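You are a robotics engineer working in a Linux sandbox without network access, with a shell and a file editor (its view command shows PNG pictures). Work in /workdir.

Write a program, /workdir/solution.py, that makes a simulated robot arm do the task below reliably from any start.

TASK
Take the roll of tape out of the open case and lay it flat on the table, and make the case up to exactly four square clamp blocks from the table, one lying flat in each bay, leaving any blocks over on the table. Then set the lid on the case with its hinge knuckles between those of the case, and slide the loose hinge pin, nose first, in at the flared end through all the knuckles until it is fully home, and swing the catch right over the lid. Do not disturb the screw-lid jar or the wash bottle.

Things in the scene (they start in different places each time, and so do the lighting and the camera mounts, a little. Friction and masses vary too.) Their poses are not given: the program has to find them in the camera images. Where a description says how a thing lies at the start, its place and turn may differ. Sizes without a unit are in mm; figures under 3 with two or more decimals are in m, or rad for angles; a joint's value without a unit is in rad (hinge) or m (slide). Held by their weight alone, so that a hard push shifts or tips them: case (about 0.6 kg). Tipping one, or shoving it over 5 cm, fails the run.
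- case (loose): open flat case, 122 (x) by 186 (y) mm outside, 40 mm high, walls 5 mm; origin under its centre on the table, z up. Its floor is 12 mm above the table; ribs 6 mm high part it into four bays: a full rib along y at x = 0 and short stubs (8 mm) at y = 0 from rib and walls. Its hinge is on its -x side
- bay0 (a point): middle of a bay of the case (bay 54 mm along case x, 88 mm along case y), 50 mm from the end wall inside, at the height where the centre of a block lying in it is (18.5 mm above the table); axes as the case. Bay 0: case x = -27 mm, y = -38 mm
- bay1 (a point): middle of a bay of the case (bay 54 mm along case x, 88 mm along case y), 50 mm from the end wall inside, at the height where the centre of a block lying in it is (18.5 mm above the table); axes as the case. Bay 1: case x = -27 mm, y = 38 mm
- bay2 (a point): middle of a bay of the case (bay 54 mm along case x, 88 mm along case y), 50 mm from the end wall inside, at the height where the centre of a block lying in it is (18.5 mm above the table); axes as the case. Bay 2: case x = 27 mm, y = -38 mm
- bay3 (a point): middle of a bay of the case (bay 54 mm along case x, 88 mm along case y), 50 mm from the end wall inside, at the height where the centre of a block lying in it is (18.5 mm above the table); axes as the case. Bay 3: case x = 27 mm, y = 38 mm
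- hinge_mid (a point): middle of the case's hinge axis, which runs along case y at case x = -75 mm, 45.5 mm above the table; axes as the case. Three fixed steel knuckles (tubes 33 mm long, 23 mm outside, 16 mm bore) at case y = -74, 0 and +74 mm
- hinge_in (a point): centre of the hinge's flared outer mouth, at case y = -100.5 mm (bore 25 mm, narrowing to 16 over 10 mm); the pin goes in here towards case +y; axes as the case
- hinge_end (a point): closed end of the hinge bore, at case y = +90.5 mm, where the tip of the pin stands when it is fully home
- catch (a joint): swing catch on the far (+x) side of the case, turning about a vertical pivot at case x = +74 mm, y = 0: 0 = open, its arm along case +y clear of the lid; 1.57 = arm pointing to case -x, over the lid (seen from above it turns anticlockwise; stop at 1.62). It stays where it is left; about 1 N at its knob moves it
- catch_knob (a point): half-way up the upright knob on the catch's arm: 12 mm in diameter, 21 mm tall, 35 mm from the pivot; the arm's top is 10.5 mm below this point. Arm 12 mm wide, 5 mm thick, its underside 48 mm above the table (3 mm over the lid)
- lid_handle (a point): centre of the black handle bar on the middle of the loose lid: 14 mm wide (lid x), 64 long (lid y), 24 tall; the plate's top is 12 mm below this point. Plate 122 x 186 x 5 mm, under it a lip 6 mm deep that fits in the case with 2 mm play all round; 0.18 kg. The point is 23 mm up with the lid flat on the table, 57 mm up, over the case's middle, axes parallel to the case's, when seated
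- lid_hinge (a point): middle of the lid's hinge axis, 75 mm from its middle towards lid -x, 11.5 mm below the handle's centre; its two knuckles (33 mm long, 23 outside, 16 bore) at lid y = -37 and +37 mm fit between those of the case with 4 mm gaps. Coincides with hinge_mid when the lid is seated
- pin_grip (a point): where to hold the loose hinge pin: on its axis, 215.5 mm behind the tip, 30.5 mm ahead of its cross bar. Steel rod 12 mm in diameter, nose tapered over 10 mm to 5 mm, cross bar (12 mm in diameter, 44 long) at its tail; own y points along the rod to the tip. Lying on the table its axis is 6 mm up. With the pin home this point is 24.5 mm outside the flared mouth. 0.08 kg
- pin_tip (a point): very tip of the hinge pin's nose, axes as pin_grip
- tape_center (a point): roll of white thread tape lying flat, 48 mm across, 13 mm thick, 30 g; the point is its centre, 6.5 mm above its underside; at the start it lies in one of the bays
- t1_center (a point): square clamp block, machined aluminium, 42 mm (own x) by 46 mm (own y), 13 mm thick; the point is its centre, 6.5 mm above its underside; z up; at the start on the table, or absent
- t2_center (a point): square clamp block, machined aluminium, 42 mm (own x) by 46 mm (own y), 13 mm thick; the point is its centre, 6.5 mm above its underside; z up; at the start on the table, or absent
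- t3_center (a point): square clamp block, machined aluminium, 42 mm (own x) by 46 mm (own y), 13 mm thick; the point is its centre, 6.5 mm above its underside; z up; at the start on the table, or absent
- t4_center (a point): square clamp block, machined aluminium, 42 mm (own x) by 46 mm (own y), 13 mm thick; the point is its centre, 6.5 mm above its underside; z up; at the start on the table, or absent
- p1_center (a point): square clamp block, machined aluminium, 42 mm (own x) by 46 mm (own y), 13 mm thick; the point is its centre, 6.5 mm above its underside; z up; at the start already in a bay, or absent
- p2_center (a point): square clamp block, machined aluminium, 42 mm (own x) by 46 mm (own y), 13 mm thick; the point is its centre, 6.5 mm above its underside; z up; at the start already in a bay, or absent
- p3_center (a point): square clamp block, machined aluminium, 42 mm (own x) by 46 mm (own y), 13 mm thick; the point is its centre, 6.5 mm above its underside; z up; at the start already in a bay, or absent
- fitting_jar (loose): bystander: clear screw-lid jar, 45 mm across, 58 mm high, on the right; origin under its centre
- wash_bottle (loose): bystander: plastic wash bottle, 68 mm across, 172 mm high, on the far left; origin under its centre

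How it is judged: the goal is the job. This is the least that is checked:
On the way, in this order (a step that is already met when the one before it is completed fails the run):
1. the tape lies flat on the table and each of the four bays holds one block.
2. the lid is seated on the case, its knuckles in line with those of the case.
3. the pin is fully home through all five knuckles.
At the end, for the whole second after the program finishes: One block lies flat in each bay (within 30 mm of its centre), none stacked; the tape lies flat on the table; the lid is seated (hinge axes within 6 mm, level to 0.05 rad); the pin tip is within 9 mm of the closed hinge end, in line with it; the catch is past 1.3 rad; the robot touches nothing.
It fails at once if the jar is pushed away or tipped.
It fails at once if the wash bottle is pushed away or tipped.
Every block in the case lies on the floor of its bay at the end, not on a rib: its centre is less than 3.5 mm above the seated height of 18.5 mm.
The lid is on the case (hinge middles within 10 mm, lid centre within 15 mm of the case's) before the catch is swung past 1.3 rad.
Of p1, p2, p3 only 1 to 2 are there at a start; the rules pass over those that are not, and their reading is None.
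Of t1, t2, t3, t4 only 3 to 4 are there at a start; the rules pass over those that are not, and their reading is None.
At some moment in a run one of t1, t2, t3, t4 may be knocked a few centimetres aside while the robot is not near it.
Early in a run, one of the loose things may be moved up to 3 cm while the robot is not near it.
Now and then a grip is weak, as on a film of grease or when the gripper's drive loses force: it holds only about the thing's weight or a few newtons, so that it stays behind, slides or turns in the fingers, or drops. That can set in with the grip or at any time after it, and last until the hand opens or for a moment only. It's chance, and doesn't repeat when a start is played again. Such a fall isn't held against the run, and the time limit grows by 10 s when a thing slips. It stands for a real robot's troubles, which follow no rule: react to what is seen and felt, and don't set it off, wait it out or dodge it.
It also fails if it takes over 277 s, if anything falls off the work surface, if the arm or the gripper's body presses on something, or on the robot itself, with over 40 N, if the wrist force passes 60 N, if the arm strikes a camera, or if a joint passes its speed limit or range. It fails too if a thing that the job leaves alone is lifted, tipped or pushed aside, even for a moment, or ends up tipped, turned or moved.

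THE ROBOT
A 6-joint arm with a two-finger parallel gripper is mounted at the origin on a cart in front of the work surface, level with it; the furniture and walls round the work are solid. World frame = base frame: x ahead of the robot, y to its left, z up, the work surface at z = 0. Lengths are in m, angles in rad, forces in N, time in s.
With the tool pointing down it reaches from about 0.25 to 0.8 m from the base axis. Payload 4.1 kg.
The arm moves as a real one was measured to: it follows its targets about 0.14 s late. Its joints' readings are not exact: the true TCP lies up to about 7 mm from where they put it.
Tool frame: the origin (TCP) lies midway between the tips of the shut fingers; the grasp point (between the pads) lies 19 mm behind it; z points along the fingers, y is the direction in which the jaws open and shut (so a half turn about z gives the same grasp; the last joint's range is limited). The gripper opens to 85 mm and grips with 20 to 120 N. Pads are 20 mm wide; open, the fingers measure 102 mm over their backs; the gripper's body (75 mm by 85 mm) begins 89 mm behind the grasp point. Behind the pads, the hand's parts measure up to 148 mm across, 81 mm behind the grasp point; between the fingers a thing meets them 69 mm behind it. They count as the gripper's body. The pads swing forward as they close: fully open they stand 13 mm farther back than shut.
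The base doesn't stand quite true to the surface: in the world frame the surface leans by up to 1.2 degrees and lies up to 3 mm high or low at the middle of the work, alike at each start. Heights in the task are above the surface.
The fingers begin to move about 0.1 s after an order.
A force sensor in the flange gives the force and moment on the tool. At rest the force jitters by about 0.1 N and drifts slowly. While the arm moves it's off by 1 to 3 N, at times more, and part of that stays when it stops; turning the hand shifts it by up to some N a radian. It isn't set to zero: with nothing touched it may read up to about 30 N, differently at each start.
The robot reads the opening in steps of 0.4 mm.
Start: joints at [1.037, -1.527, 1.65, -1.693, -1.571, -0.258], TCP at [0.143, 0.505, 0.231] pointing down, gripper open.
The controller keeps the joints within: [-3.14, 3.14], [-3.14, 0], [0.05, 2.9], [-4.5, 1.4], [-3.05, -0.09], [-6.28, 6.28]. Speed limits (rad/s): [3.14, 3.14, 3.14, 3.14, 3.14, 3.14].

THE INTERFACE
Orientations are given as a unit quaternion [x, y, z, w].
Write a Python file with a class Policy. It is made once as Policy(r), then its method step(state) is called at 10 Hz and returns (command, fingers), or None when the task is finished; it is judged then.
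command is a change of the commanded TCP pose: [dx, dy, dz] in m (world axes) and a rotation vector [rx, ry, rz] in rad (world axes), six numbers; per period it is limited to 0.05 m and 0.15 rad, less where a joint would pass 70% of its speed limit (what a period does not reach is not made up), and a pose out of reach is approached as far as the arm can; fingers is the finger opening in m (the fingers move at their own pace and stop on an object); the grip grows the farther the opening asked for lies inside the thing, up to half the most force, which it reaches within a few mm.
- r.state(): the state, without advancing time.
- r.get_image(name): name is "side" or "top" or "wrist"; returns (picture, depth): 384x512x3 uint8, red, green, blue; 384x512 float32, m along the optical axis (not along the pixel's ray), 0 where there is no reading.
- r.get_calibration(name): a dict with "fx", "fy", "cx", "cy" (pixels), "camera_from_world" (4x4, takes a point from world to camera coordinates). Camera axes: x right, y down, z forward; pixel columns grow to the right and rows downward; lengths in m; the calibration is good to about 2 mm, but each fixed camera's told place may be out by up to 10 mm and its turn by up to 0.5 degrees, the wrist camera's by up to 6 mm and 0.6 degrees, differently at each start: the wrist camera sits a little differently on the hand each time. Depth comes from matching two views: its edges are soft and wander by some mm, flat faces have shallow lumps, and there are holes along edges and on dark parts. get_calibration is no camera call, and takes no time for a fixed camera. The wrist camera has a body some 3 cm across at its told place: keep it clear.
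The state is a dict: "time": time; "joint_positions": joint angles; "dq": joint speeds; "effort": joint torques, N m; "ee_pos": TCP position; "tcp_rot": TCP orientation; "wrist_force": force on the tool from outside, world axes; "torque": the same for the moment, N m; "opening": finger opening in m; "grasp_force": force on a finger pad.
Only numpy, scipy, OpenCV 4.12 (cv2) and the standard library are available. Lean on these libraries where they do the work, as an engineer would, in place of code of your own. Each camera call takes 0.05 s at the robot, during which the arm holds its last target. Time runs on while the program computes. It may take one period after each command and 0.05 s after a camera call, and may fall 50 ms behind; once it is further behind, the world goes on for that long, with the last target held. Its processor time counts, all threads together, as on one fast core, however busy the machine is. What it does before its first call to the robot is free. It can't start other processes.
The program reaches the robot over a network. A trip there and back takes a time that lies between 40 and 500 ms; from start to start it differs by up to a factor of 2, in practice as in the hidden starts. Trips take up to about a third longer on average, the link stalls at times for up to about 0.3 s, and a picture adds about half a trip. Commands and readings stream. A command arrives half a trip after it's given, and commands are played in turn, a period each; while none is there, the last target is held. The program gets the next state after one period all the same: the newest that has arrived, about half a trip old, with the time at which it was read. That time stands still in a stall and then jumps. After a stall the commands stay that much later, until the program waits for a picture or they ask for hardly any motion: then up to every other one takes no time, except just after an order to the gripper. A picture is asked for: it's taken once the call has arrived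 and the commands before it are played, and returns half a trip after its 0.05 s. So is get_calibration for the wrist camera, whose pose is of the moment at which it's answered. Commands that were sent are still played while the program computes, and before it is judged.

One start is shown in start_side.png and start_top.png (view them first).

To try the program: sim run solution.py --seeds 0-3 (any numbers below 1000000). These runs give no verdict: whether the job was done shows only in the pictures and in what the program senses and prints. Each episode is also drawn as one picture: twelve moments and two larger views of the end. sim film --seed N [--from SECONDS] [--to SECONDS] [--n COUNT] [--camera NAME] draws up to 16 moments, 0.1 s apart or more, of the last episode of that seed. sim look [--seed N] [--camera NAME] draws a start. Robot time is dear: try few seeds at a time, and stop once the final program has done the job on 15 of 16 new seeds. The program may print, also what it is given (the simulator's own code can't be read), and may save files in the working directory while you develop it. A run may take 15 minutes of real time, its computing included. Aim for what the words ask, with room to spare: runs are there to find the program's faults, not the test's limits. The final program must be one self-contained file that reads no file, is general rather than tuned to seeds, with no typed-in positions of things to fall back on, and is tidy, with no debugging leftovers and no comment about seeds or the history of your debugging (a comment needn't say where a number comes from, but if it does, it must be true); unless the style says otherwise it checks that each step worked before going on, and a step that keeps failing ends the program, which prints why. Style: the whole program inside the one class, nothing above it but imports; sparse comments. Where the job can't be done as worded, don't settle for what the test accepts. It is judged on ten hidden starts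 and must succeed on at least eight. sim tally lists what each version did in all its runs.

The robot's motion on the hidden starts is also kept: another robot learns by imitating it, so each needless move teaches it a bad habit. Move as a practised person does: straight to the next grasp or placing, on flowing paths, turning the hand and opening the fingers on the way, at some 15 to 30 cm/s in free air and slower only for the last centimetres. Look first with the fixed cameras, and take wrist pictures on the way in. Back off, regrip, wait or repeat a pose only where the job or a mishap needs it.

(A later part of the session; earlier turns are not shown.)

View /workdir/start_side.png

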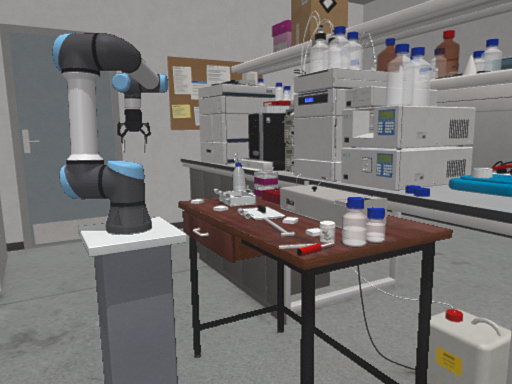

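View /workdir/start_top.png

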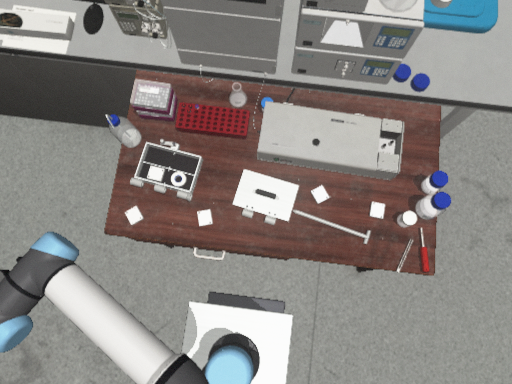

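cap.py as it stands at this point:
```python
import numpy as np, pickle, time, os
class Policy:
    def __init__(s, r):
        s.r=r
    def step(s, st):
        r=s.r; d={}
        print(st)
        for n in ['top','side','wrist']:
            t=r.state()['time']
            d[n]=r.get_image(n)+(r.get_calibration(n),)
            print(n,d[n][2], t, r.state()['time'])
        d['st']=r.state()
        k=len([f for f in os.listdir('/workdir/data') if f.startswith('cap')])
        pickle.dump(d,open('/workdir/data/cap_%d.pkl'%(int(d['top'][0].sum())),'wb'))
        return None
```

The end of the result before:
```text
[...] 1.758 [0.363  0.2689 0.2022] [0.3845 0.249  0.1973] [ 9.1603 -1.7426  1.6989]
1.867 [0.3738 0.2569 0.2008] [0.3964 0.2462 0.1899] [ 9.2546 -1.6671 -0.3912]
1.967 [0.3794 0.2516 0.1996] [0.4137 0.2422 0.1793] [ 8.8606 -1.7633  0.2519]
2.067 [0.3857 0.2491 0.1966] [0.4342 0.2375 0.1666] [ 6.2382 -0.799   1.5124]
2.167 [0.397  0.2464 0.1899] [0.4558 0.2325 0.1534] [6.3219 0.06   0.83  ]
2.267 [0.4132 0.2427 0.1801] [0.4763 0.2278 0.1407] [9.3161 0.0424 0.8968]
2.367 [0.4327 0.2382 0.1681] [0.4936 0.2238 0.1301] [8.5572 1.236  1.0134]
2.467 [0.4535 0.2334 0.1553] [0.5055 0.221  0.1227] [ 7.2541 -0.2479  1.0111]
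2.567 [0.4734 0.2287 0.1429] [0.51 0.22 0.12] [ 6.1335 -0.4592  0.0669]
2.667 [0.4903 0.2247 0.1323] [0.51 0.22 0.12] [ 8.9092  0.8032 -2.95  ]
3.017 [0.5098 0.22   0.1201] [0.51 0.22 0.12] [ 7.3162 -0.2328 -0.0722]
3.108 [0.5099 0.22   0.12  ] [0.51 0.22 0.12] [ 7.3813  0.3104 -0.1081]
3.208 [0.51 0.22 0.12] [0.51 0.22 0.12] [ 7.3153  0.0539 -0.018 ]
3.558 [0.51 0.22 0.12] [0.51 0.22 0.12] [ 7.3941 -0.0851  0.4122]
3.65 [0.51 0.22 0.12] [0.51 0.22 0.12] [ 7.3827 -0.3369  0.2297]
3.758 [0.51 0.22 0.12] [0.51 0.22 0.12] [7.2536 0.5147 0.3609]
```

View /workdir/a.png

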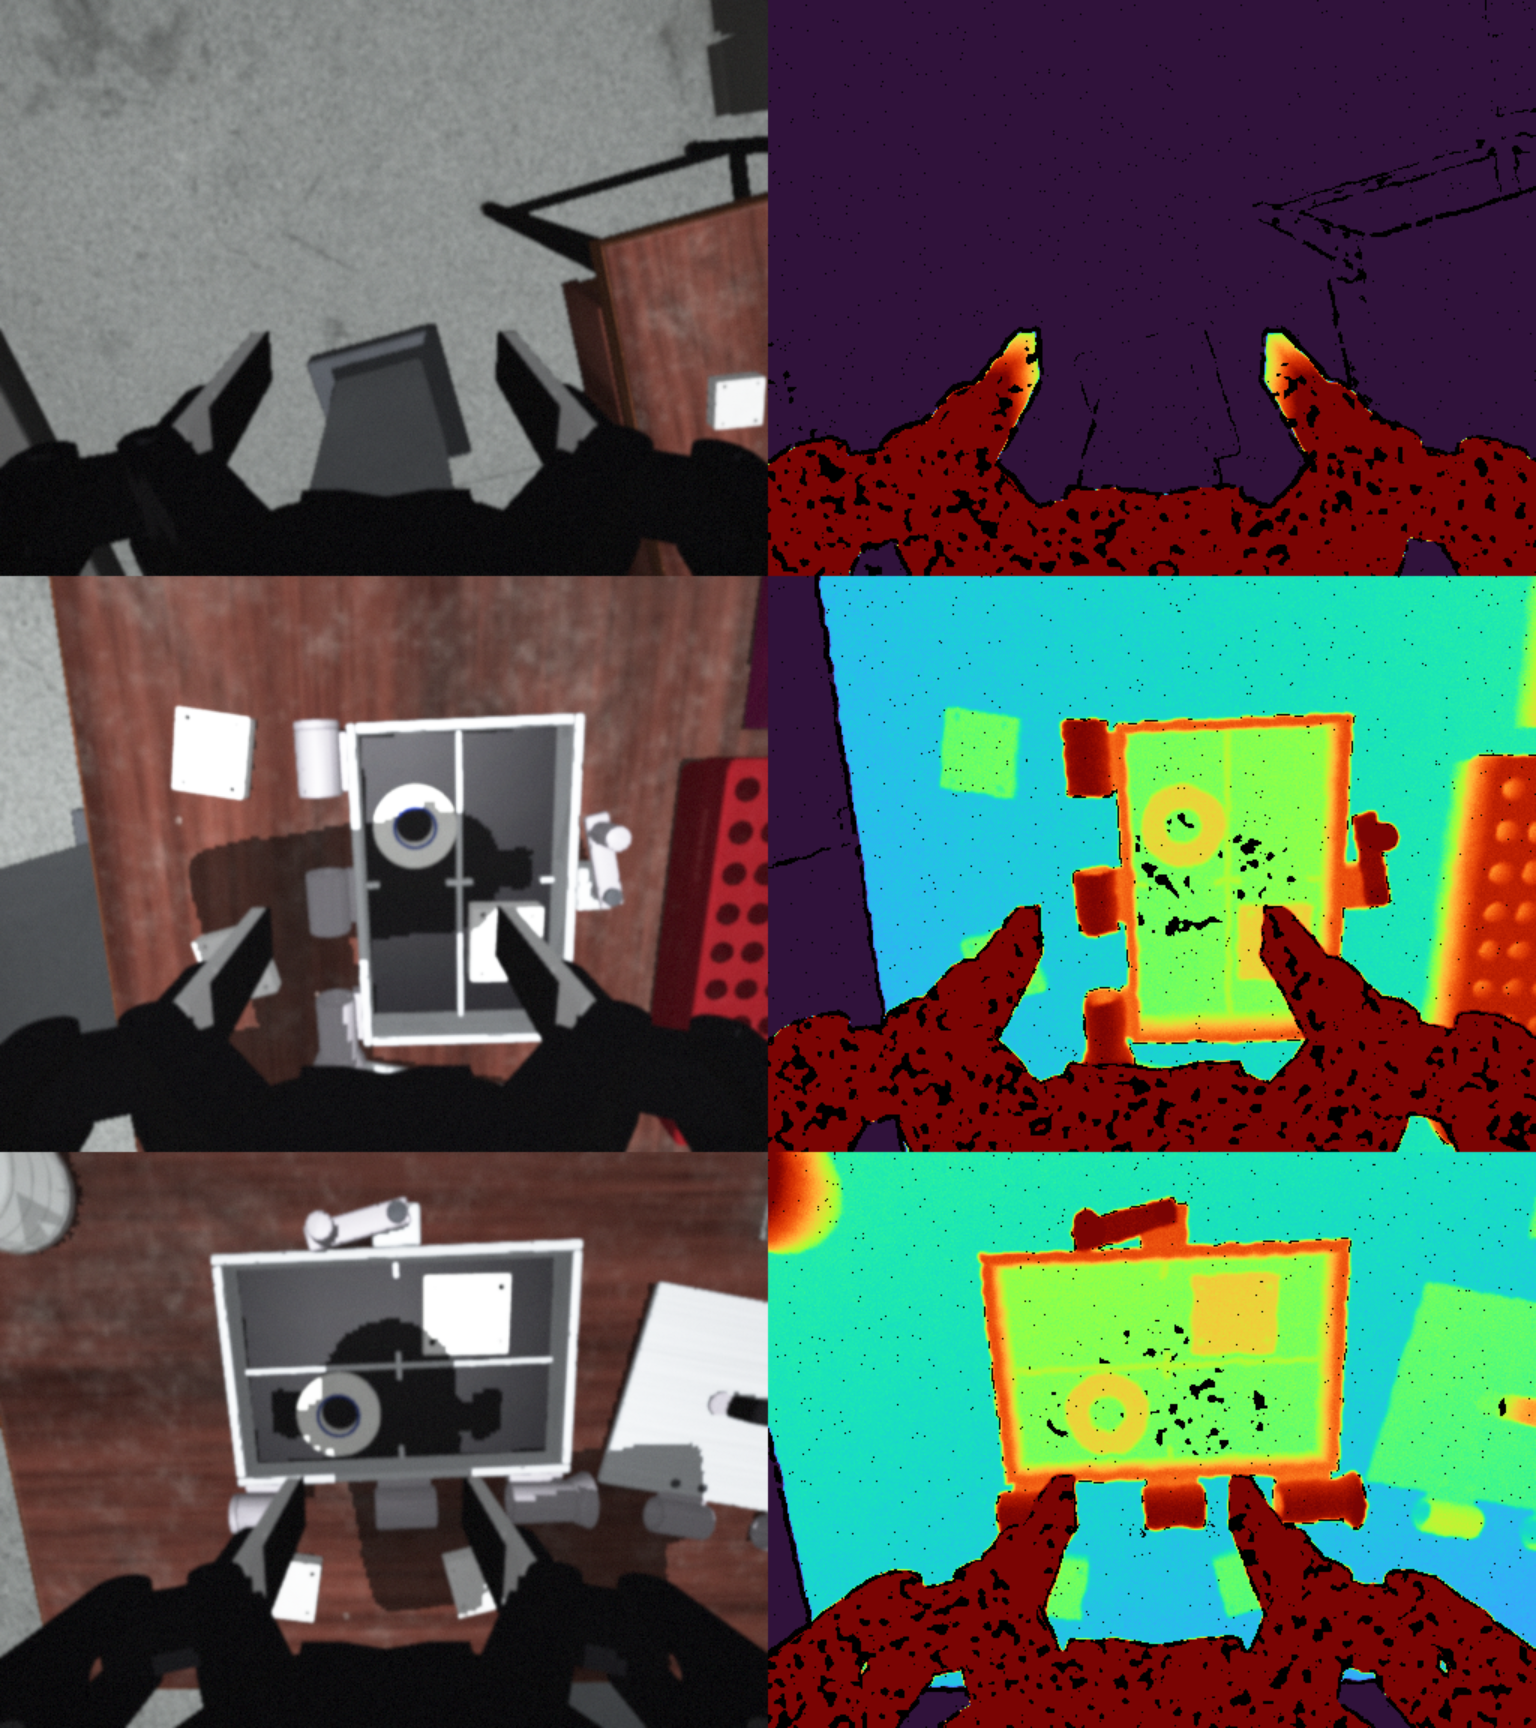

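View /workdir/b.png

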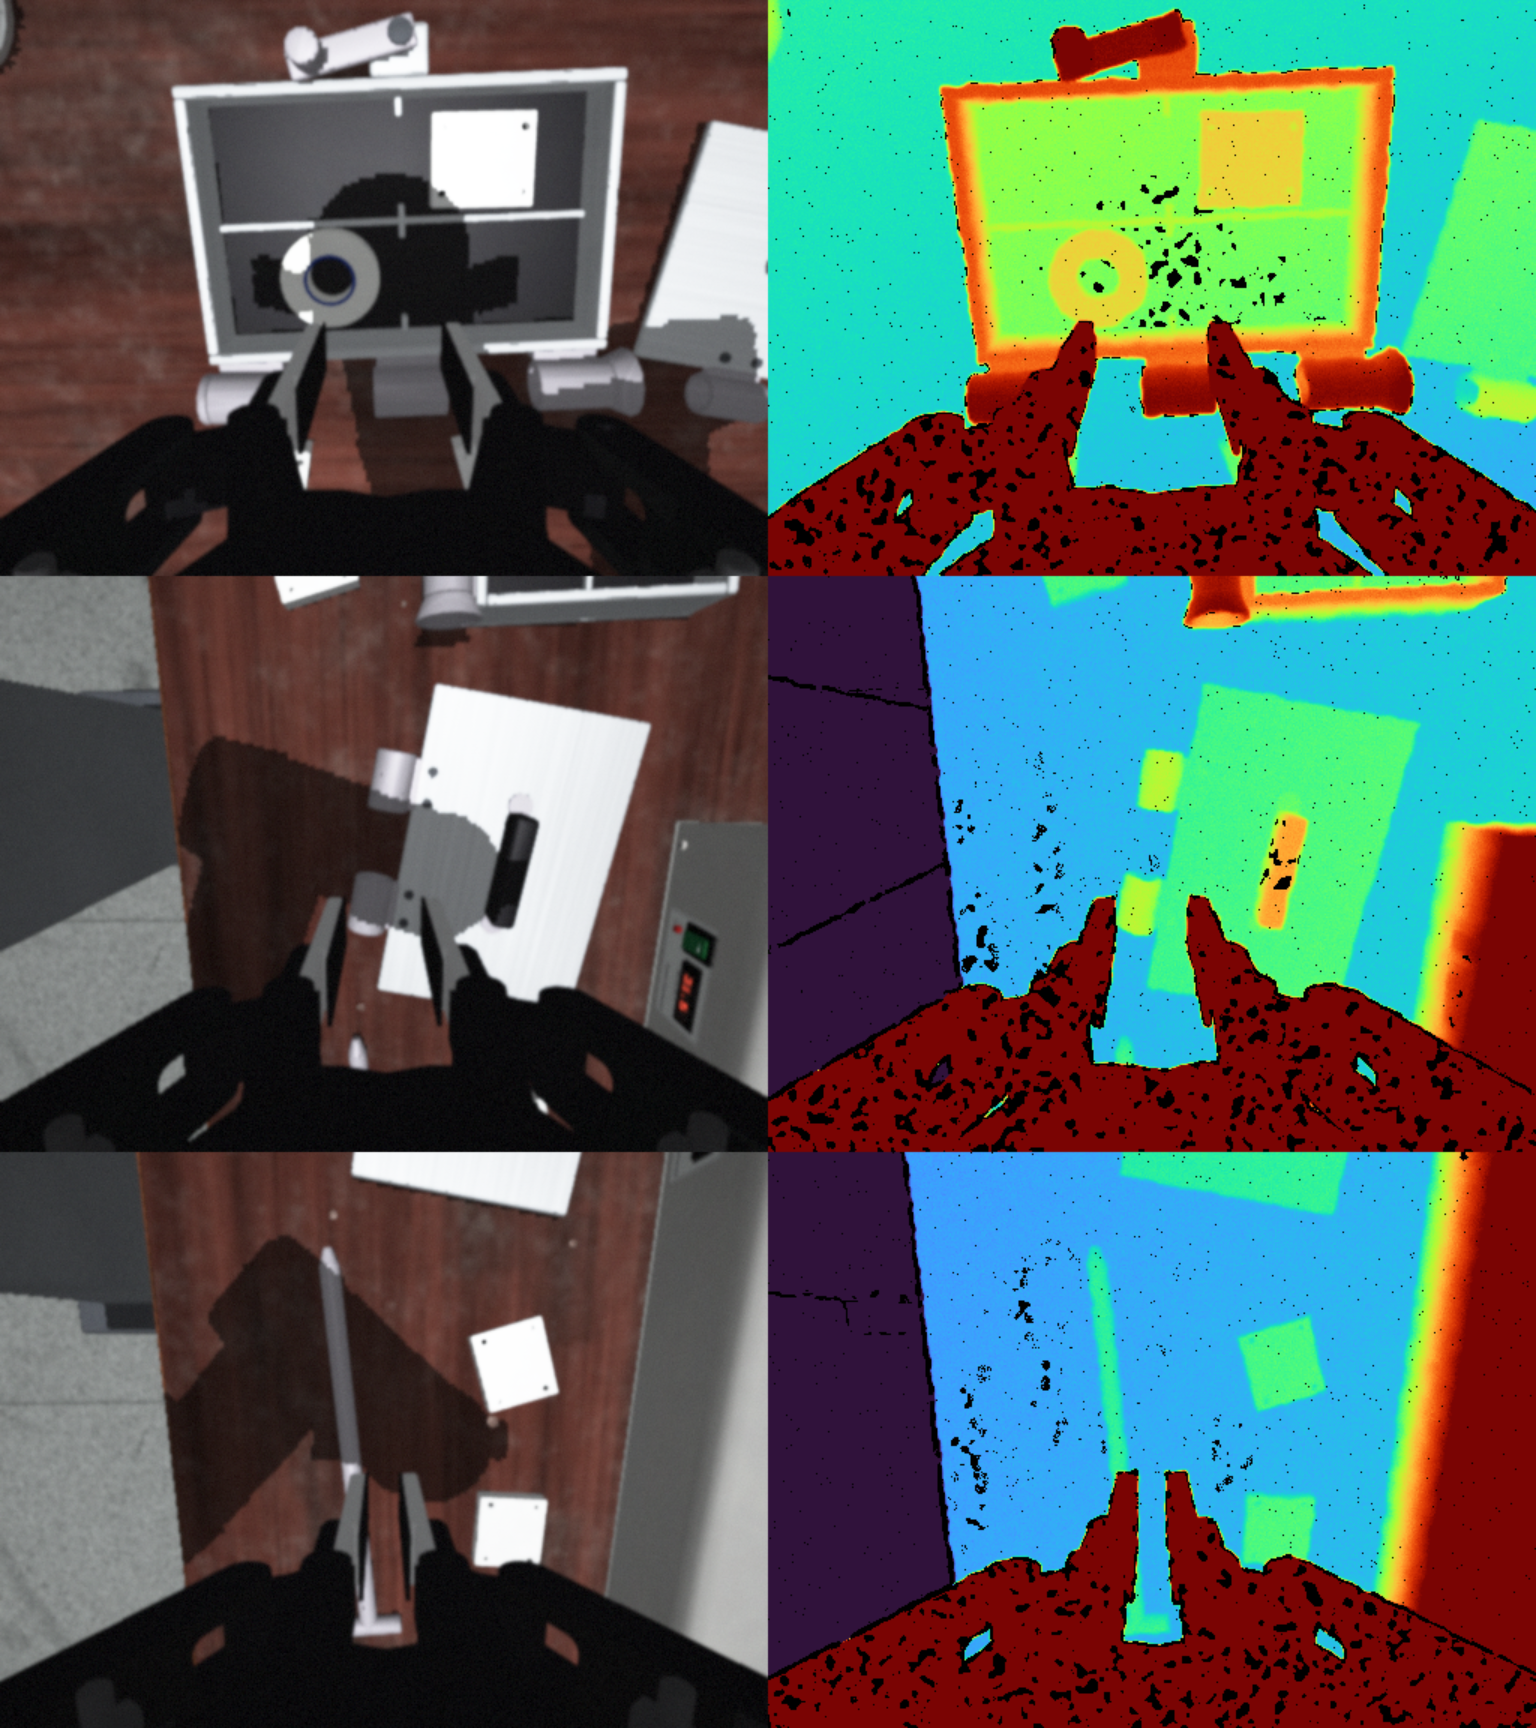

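```bash
cd /workdir; cat > v4.py <<'E'
import pickle,glob,cv2,numpy as np,os
from scipy.spatial.transform import Rotation as R
np.set_printoptions(precision=4,suppress=True,linewidth=160)
fs=sorted(glob.glob('data/cap_*.pkl'),key=os.path.getmtime)
ims=[];pl=[]
for f in fs:
    d=pickle.load(open(f,'rb'))
    im,dp,c=d['wrist']
    g=(255*(im/255.)**.6).astype(np.uint8)
    ims.append(cv2.resize(g[200:350,90:430],None,fx=2.5,fy=2.5,interpolation=cv2.INTER_CUBIC)[...,::-1])
    T=np.eye(4);T[:3,:3]=R.from_quat(d['st']['tcp_rot']).as_matrix();T[:3,3]=d['st']['ee_pos']
    W=np.linalg.inv(T)@np.linalg.inv(c['camera_from_world'])
    v,u=np.mgrid[:384,:512]
    P=np.stack([(u-c['cx'])/c['fx']*dp,(v-c['cy'])/c['fy']*dp,dp],-1)@W[:3,:3].T+W[:3,3]
    m=(dp>0)&(dp<.25)
    o=np.full((400,850,3),255,np.uint8);Q=P[m]*1000
    for k in range(-80,81,10):
        o[:,int(330+k*4)]=220
        if -80<=k<=10:o[int(350+k*4)]=220
        if abs(k)<30:o[:,750+k*4]=220
    o[350]=(0,0,255);o[:,330]=(0,0,255);o[:,750]=(0,0,255)
    for q,col in zip(Q,im[m]):
        cc=(0,160,0) if col.mean()>50 else (0,0,0)
        if abs(q[1])<80 and -85<q[2]<10: o[int(350+q[2]*4),int(330+q[1]*4)]=cc
        if abs(q[0])<24 and -85<q[2]<10: o[int(350+q[2]*4),int(750+q[0]*4)]=cc
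    pl.append(o)
cv2.imwrite('a.png',np.vstack([np.hstack(ims[i:i+2]) for i in (0,2,4)]))
cv2.imwrite('b.png',np.vstack([np.hstack(pl[i:i+2]) for i in (0,2,4)]))
im=pickle.load(open(fs[0],'rb'))['wrist'][0];g=(255*(im/255.)**.6).astype(np.uint8)
cv2.imwrite('c.png',cv2.resize(np.hstack([g[210:320,110:190],g[210:320,325:405]]),None,fx=10,fy=10,interpolation=cv2.INTER_NEAREST)[...,::-1])
E
python3 v4.py
```

View /workdir/a.png

View /workdir/b.png

View /workdir/c.png

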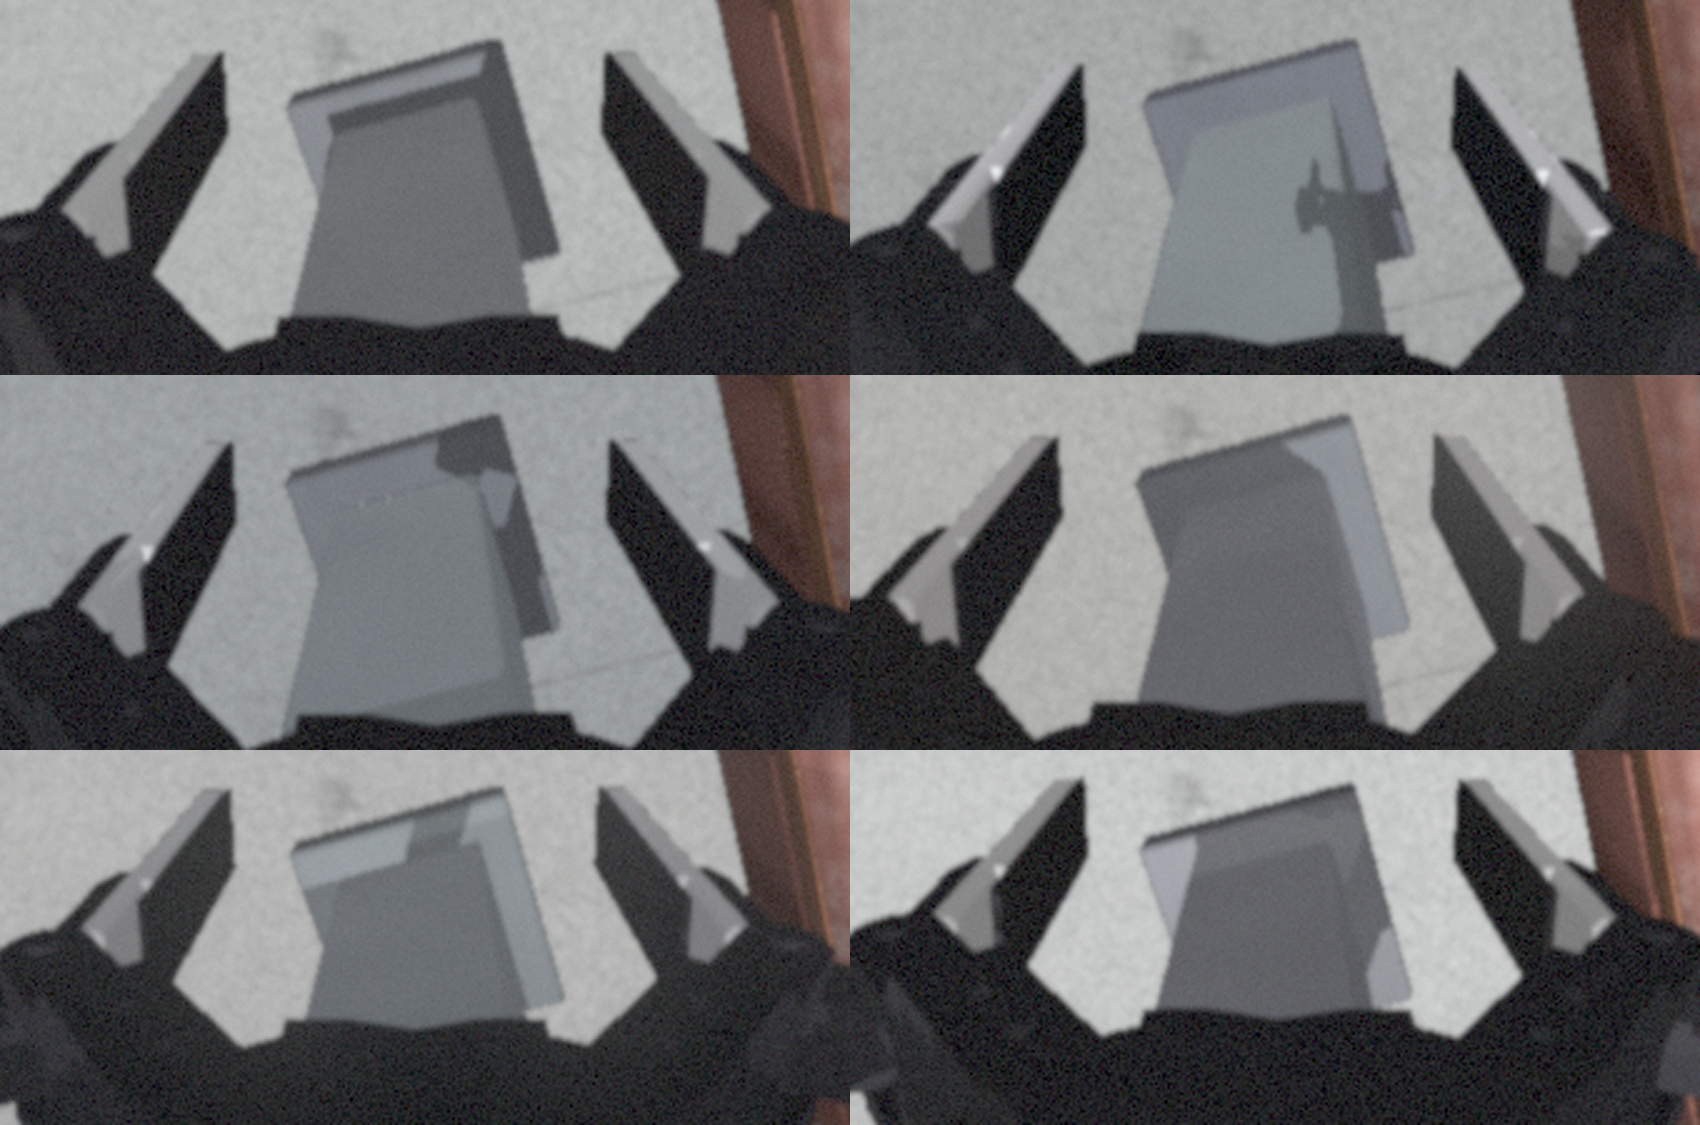

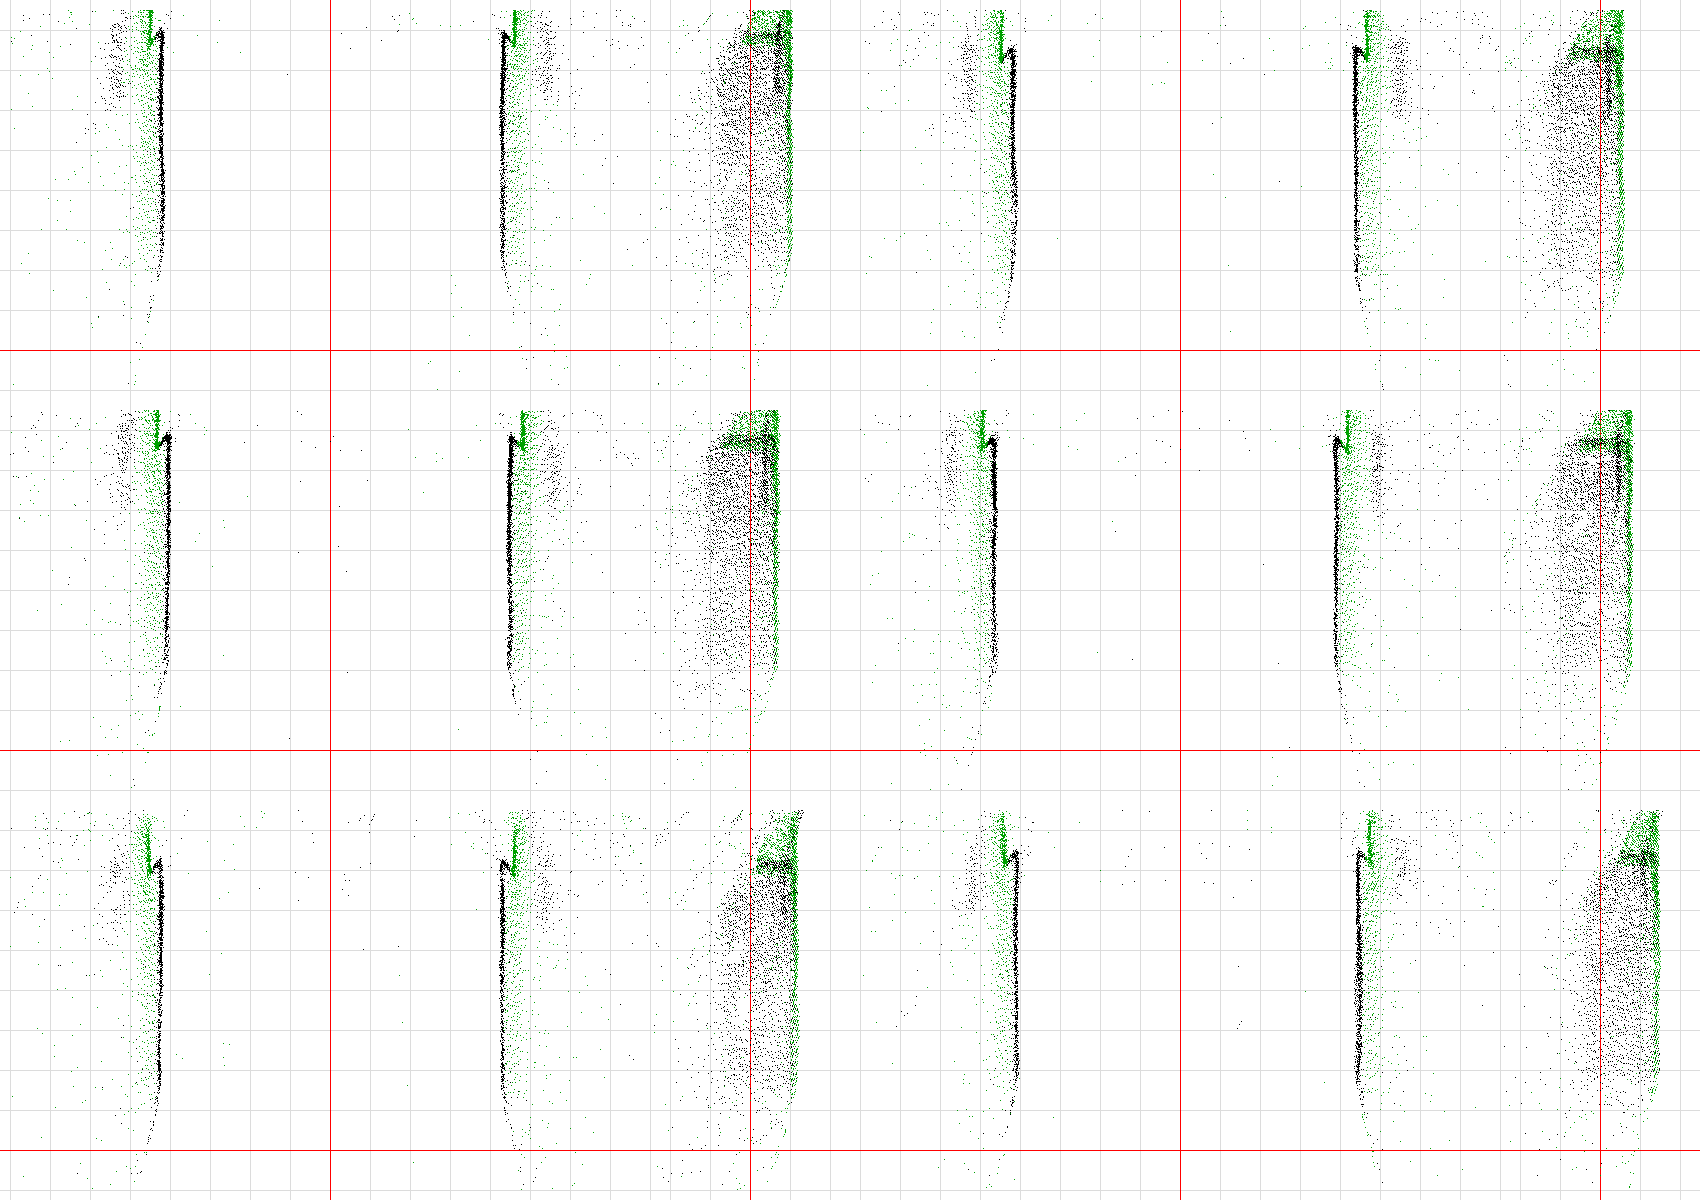

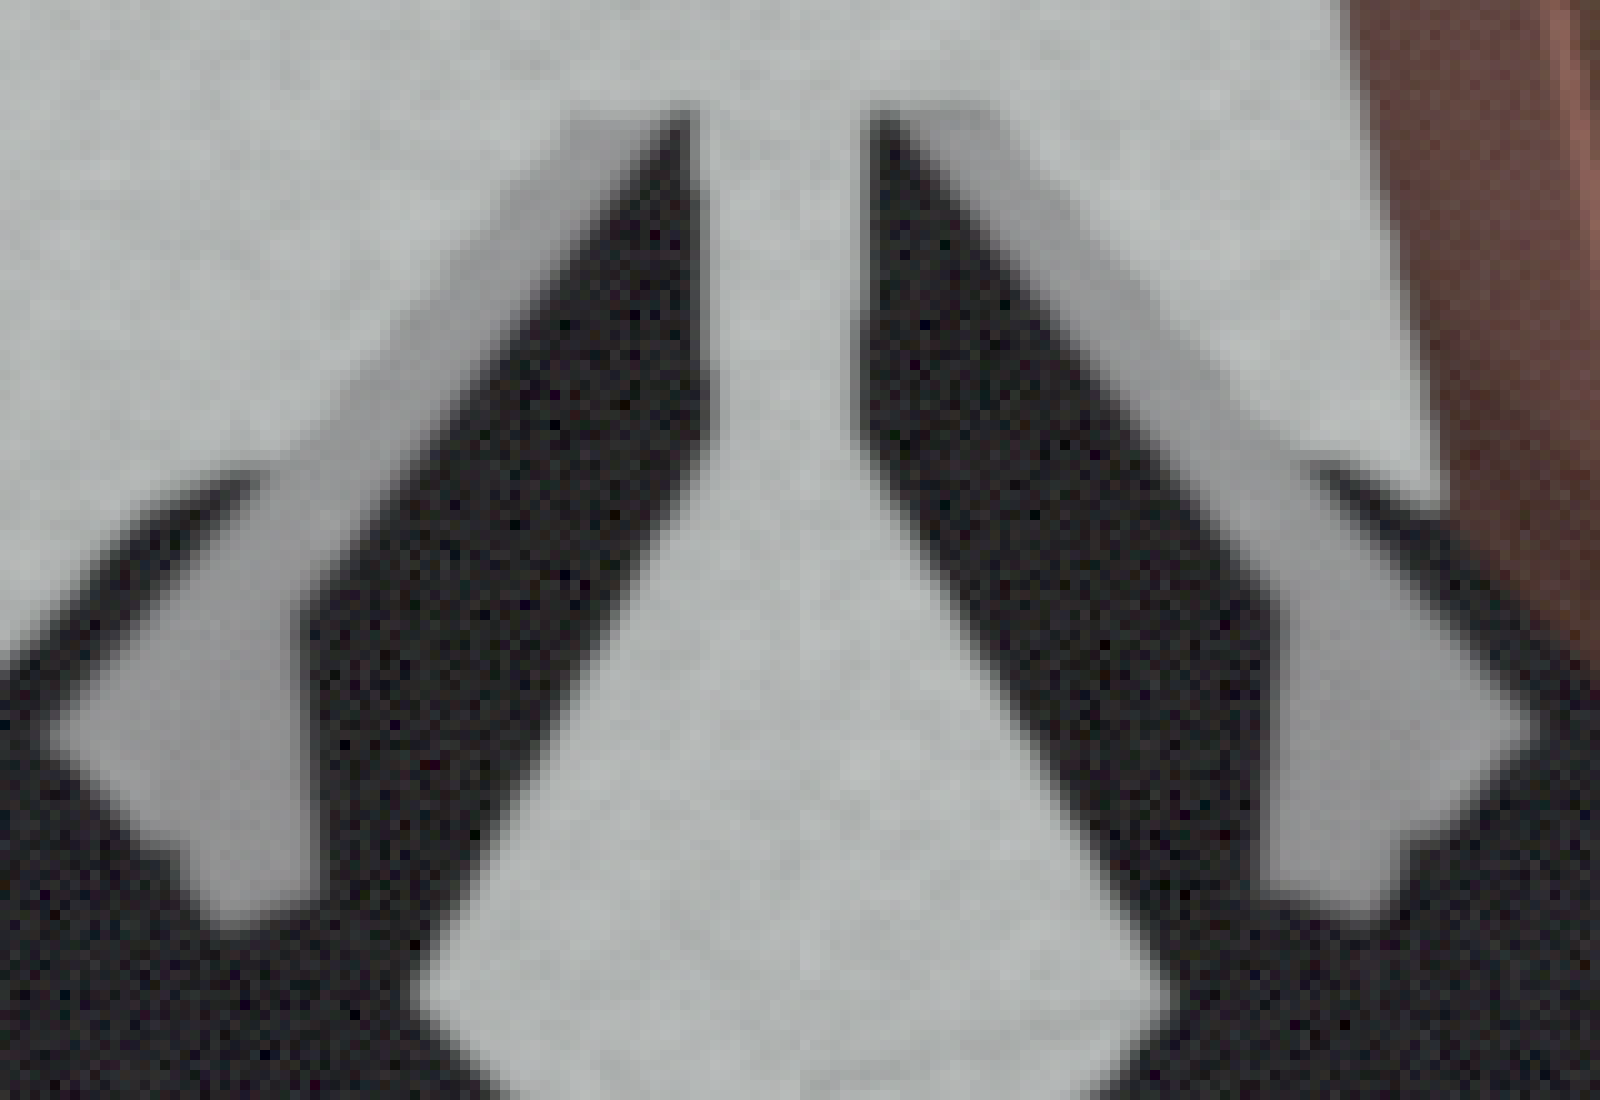

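```bash
cd /workdir; sim run cap.py --seeds 6-17 | grep -E "^seed"; cat > ba.py <<'E'
import pickle,glob,cv2,numpy as np,os
from scipy.spatial.transform import Rotation as R
from scipy.optimize import least_squares
np.set_printoptions(precision=2,suppress=True,linewidth=160)
fs=sorted(glob.glob('data/cap_*.pkl'),key=os.path.getmtime)
D=[pickle.load(open(f,'rb')) for f in fs]
d=D[0];c=d['wrist'][2]
T=np.eye(4);T[:3,:3]=R.from_quat(d['st']['tcp_rot']).as_matrix();T[:3,3]=d['st']['ee_pos']
W=np.linalg.inv(T)@np.linalg.inv(c['camera_from_world']);W[:3,3]*=1000
def proj(P,x):
    Rm=R.from_rotvec(np.radians(x[3:])).as_matrix()@W[:3,:3]
    Q=(P-W[:3,3]-x[:3])@Rm
    return Q[:,:2]/Q[:,2:]*c['fx']+[c['cx'],c['cy']]
def back(uv,X,x):
    Rm=R.from_rotvec(np.radians(x[3:])).as_matrix()@W[:3,:3]
    r=Rm@[(uv[0]-c['cx'])/c['fx'],(uv[1]-c['cy'])/c['fx'],1];o=W[:3,3]+x[:3]
    return o+r*(X-o[0])/r[0]
def model(m,full=True):
    w,g,g2,zt,zb,ky1,ky2,pz=m
    E=[((w,g,zt-3),(w,g2,zb+3)),((-9,g,zt),(7,g,zt)),((-w,g2,zb+5),(-w,g,zt-2)),((8,g2,zb),(0,g2,zb))]
    if full:E+=[((19.5,ky2,KZ[1]),(19.5,ky1,KZ[0])),((PX,8,pz),(PX,13,pz))]
    P=[];Tn=[]
    for a,b in E:
        for s in (1,-1):
            a_,b_=np.array(a)*[1,s,1],np.array(b)*[1,s,1]
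            P.append(np.linspace(a_,b_,14));Tn.append(np.tile((b_-a_)*s,(14,1)))
    return np.vstack(P),np.vstack(Tn)
def search(g,P,Tn,x,rad):
    uv=proj(P,x);t=proj(P+Tn*.01,x)-uv;t/=np.linalg.norm(t,axis=1)[:,None];n=np.c_[t[:,1],-t[:,0]]
    k=np.arange(-rad,rad+.01,.5);S=(uv[:,None]+n[:,None]*k[:,None]).astype('f')
    pr=cv2.remap(g,S[...,0],S[...,1],cv2.INTER_CUBIC);gr=pr[:,2:]-pr[:,:-2]
    j=gr[:,1:-1].argmax(1)+1;i=np.arange(len(j));a,b,cc=gr[i,j-1],gr[i,j],gr[i,j+1]
    off=k[j+1]+.5*np.clip(.5*(a-cc)/(a-2*b+cc-1e-6),-1,1)
    return uv+n*off[:,None],n,b>6
m=np.array([11,42.6,42.6,-13,-50.5,0,0,0]);sig=np.array([3,3,3,.3,.3,.3])
G=[cv2.GaussianBlur(d['wrist'][0].mean(2).astype('f'),(0,0),.7) for d in D]
def one(g,m,full,x,rads):
    P,Tn=model(m,full)
    for rad in rads:
        q,n,ok=search(g,P,Tn,x,rad)
        r=least_squares(lambda x:np.r_[((proj(P,x)-q)*n).sum(1)*ok,x/sig*.5],x,loss='soft_l1',f_scale=.5);x=r.x
    return x,(q,n,ok),np.std(r.fun)
X=[]
for g in G:
    x,_,s=one(g,m,False,np.zeros(6),(14,8,4,3));X.append(x);print(x,s)
a,b=back((360,313),19.5,X[0]),back((339,336),19.5,X[0]);print(a,b);KZ=(a[2].round(),b[2].round())
dp=D[0]['wrist'][1];z=np.median(dp[335:340,290:305][dp[335:340,290:305]>0]);print('palm',W@[(297-c['cx'])/c['fx']*z*1e3,(337-c['cy'])/c['fx']*z*1e3,z*1e3,1])
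z=np.median(dp[335:340,360:365][dp[335:340,360:365]>0]);print('kn',W@[(362-c['cx'])/c['fx']*z*1e3,(337-c['cy'])/c['fx']*z*1e3,z*1e3,1])
PX=30;p=back((297,326.3),PX,X[0]);print(p)
m[5:]=a[1],b[1],p[2]
for it in range(3):
    O=[one(g,m,True,x,(4,3)) for g,x in zip(G,X)]
    def f(v):
        P,_=model(v[:8]);return np.concatenate([np.r_[((proj(P,x)-o[1][0])*o[1][1]).sum(1)*o[1][2],x/sig*.5] for o,x in zip(O,v[8:].reshape(-1,6))]+[[(v[1]-42.6)*20]])
    r=least_squares(f,np.r_[m,np.ravel([o[0] for o in O])],loss='soft_l1',f_scale=.5);m=r.x[:8];X=r.x[8:].reshape(-1,6)
print(m,KZ,np.std(r.fun));print(np.c_[X,np.linalg.norm(X[:,:3],axis=1),np.linalg.norm(X[:,3:],axis=1)],X.mean(0))
# floor normal as an independent check of the turn
v,u=np.mgrid[:384,:512]
for d,x in zip(D,X):
    dp=d['wrist'][1];P=np.stack([(u-c['cx'])/c['fx']*dp,(v-c['cy'])/c['fy']*dp,dp],-1)[10:200,10:300];P=P[P[...,2]>0]*1000
    o=[]
    for xx in (0*x,x):
        Q=P@(R.from_rotvec(np.radians(xx[3:])).as_matrix()@W[:3,:3]).T+W[:3,3]+xx[:3]
        k=np.linalg.lstsq(np.c_[Q[:,:2],np.ones(len(Q))],Q[:,2],rcond=None)[0];o+=[*np.degrees(k[:2]),k[2]]
        P2=np.stack([(u-c['cx'])/c['fx']*dp,(v-c['cy'])/c['fy']*dp,dp],-1)[175:215,430:480].reshape(-1,3)*1000
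        o.append(np.median((P2@(R.from_rotvec(np.radians(xx[3:])).as_matrix()@W[:3,:3]).T+W[:3,3]+xx[:3])[:,2]))
    print(np.array(o))
ims=[cv2.resize(d['top'][0][85:275,90:460],None,fx=1.7,fy=1.7,interpolation=cv2.INTER_CUBIC)[...,::-1] for d in D[6:]]
cv2.imwrite('a.png',np.vstack([np.hstack(ims[i:i+3]) for i in (0,3,6,9)]))
E
python3 ba.py
```

View /workdir/a.png

```text
seed 6: ran (1.86 s)
seed 7: ran (1.86 s)
seed 8: ran (1.76 s)
seed 9: ran (1.85 s)
seed 10: ran (1.78 s)
seed 11: ran (1.86 s)
seed 12: ran (1.88 s)
seed 13: ran (1.86 s)
seed 14: ran (1.88 s)
seed 15: ran (1.87 s)
seed 16: ran (1.96 s)
seed 17: ran (1.97 s)
[-0.7  -0.64  5.64 -0.16 -0.06  0.09] 0.32076650277593993
[ 3.91 -0.23  2.49  0.36 -0.13 -0.09] 0.49317344175856076
[ 2.68 -2.33  4.72 -0.29 -0.01  0.3 ] 0.4618622122410768
[ 1.9   2.39  3.99 -0.44 -0.07 -0.04] 0.366326453688634
[-1.87 -0.27 -1.41 -0.1  -0.04  0.28] 0.3151696302567531
[-4.33 -1.39  0.96  0.18 -0.21 -0.19] 0.36437686692535376
[-0.01 -2.34  4.74  0.11 -0.31  0.05] 0.2917025472462408
[ 0.15 -2.11  7.53 -0.08 -0.13  0.08] 0.3338069837269753
[ 0.95  1.53  4.43  0.15 -0.04 -0.43] 0.3917205836772759
[-0.16  1.12  4.67 -0.07 -0.06  0.1 ] 0.36876818321392596
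[ 2.82  2.68  0.42 -0.33 -0.08  0.06] 0.3914651300772649
[ 3.99 -1.57  1.29  0.29 -0.05 -0.14] 0.4723005832057237
[-1.78 -0.1   7.16 -0.13 -0.2  -0.05] 0.36543870590843464
[-0.02 -2.69  5.95  0.26 -0.23 -0.04] 0.31099897204973753
[ 1.88 -1.27  3.77 -0.   -0.03  0.16] 0.3253386195055451
[ 2.26  0.76  5.82  0.13  0.12 -0.19] 0.26933606042416885
[-1.33  3.44  6.62 -0.47  0.07 -0.3 ] 0.3185138400824559
[-3.52  0.78  7.36  0.2  -0.15 -0.34] 0.37930995163000114
[  19.5    24.86 -115.91] [  19.5    17.7  -124.17]
palm [  11.18   10.97 -118.07    1.  ]
kn [  17.01   24.71 -125.73    1.  ]
[  30.      6.96 -135.4 ]
[  10.55   42.6    42.55  -17.33  -61.75   28.24   21.6  -140.41] (np.float64(-116.0), np.float64(-124.0)) 0.37383399229536146
[[-1.43 -0.98  1.08 -0.27  0.16  0.08  2.04  0.32]
 [ 1.57 -0.72 -2.1   0.27  0.69 -0.24  2.72  0.78]
 [ 4.43 -2.77 -0.07 -0.32 -0.76  0.07  5.22  0.83]
 [ 0.11  2.92 -0.54 -0.33  0.55  0.09  2.98  0.64]
 [-1.65 -0.22 -5.65 -0.1  -0.19  0.31  5.9   0.38]
 [-4.64 -1.78 -3.13  0.08 -0.17 -0.25  5.88  0.32]
 [-0.73 -2.14  0.74  0.16 -0.11  0.06  2.38  0.2 ]
 [ 2.24 -2.18  2.43 -0.07 -1.03  0.03  3.97  1.04]
 [-0.19  1.76 -0.1   0.22  0.32 -0.42  1.77  0.58]
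 [-0.77  1.79 -0.23  0.05  0.1   0.31  1.97  0.33]
 [ 2.26  2.48 -4.19 -0.37  0.07  0.01  5.37  0.37]
 [ 2.02 -0.82 -3.33  0.45  0.62  0.03  3.99  0.77]
 [-2.34 -0.64  2.42 -0.24 -0.1  -0.21  3.43  0.33]
 [-1.3  -2.41  1.75  0.35  0.22 -0.04  3.25  0.42]
 [ 0.14 -1.97 -0.17 -0.16  0.57  0.01  1.99  0.6 ]
 [ 3.66  0.79  1.24  0.1  -0.47 -0.12  3.95  0.49]
 [-2.21  3.77  1.87 -0.43  0.34 -0.15  4.75  0.57]
 [-2.78  0.71  2.54  0.18 -0.51 -0.34  3.84  0.64]] [-0.09 -0.13 -0.3  -0.02  0.02 -0.04]
[  -1.11   -0.79 1019.42  216.52   -1.27   -1.06 1020.8   216.67]
[  -1.29   -1.29 1027.57  219.19   -1.99   -1.01 1026.62  219.44]
[  -1.14   -0.55 1020.79  217.32   -0.38   -0.87 1019.7   214.55]
[  -1.13   -0.92 1019.34  217.01   -1.67   -1.25 1019.9   215.91]
[  -1.09   -0.94 1026.65  223.1    -0.9    -1.05 1020.71  216.66]
[  -1.34   -1.05 1026.1   220.71   -1.17   -0.96 1022.54  217.65]
[  -1.64   -1.13 1019.58  215.75   -1.53   -0.97 1020.    217.04]
[  -1.11   -0.86 1018.82  214.78   -0.07   -0.93 1019.83  215.05]
[  -1.15   -1.34 1021.62  215.66   -1.48   -1.12 1021.99  217.06]
[  -0.93   -1.15 1015.6   214.08   -1.03   -1.11 1015.52  214.24]
[  -1.26   -0.77 1024.45  222.17   -1.33   -1.13 1020.6   216.42]
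[  -1.17   -1.55 1025.67  218.36   -1.79   -1.1  1023.22  218.08]
[  -1.19   -0.78 1017.17  215.14   -1.09   -1.01 1019.46  216.3 ]
[  -1.62   -1.31 1021.79  215.14   -1.84   -0.96 1023.69  218.83]
[  -1.36   -0.79 1022.22  218.65   -1.93   -0.96 1023.09  218.69]
[  -1.1    -1.21 1019.71  214.3    -0.63   -1.11 1020.28  215.18]
[  -0.74   -0.79 1019.01  215.08   -1.08   -1.22 1021.58  215.55]
[  -1.28   -1.27 1021.61  214.05   -0.78   -1.09 1023.28  216.49]
```

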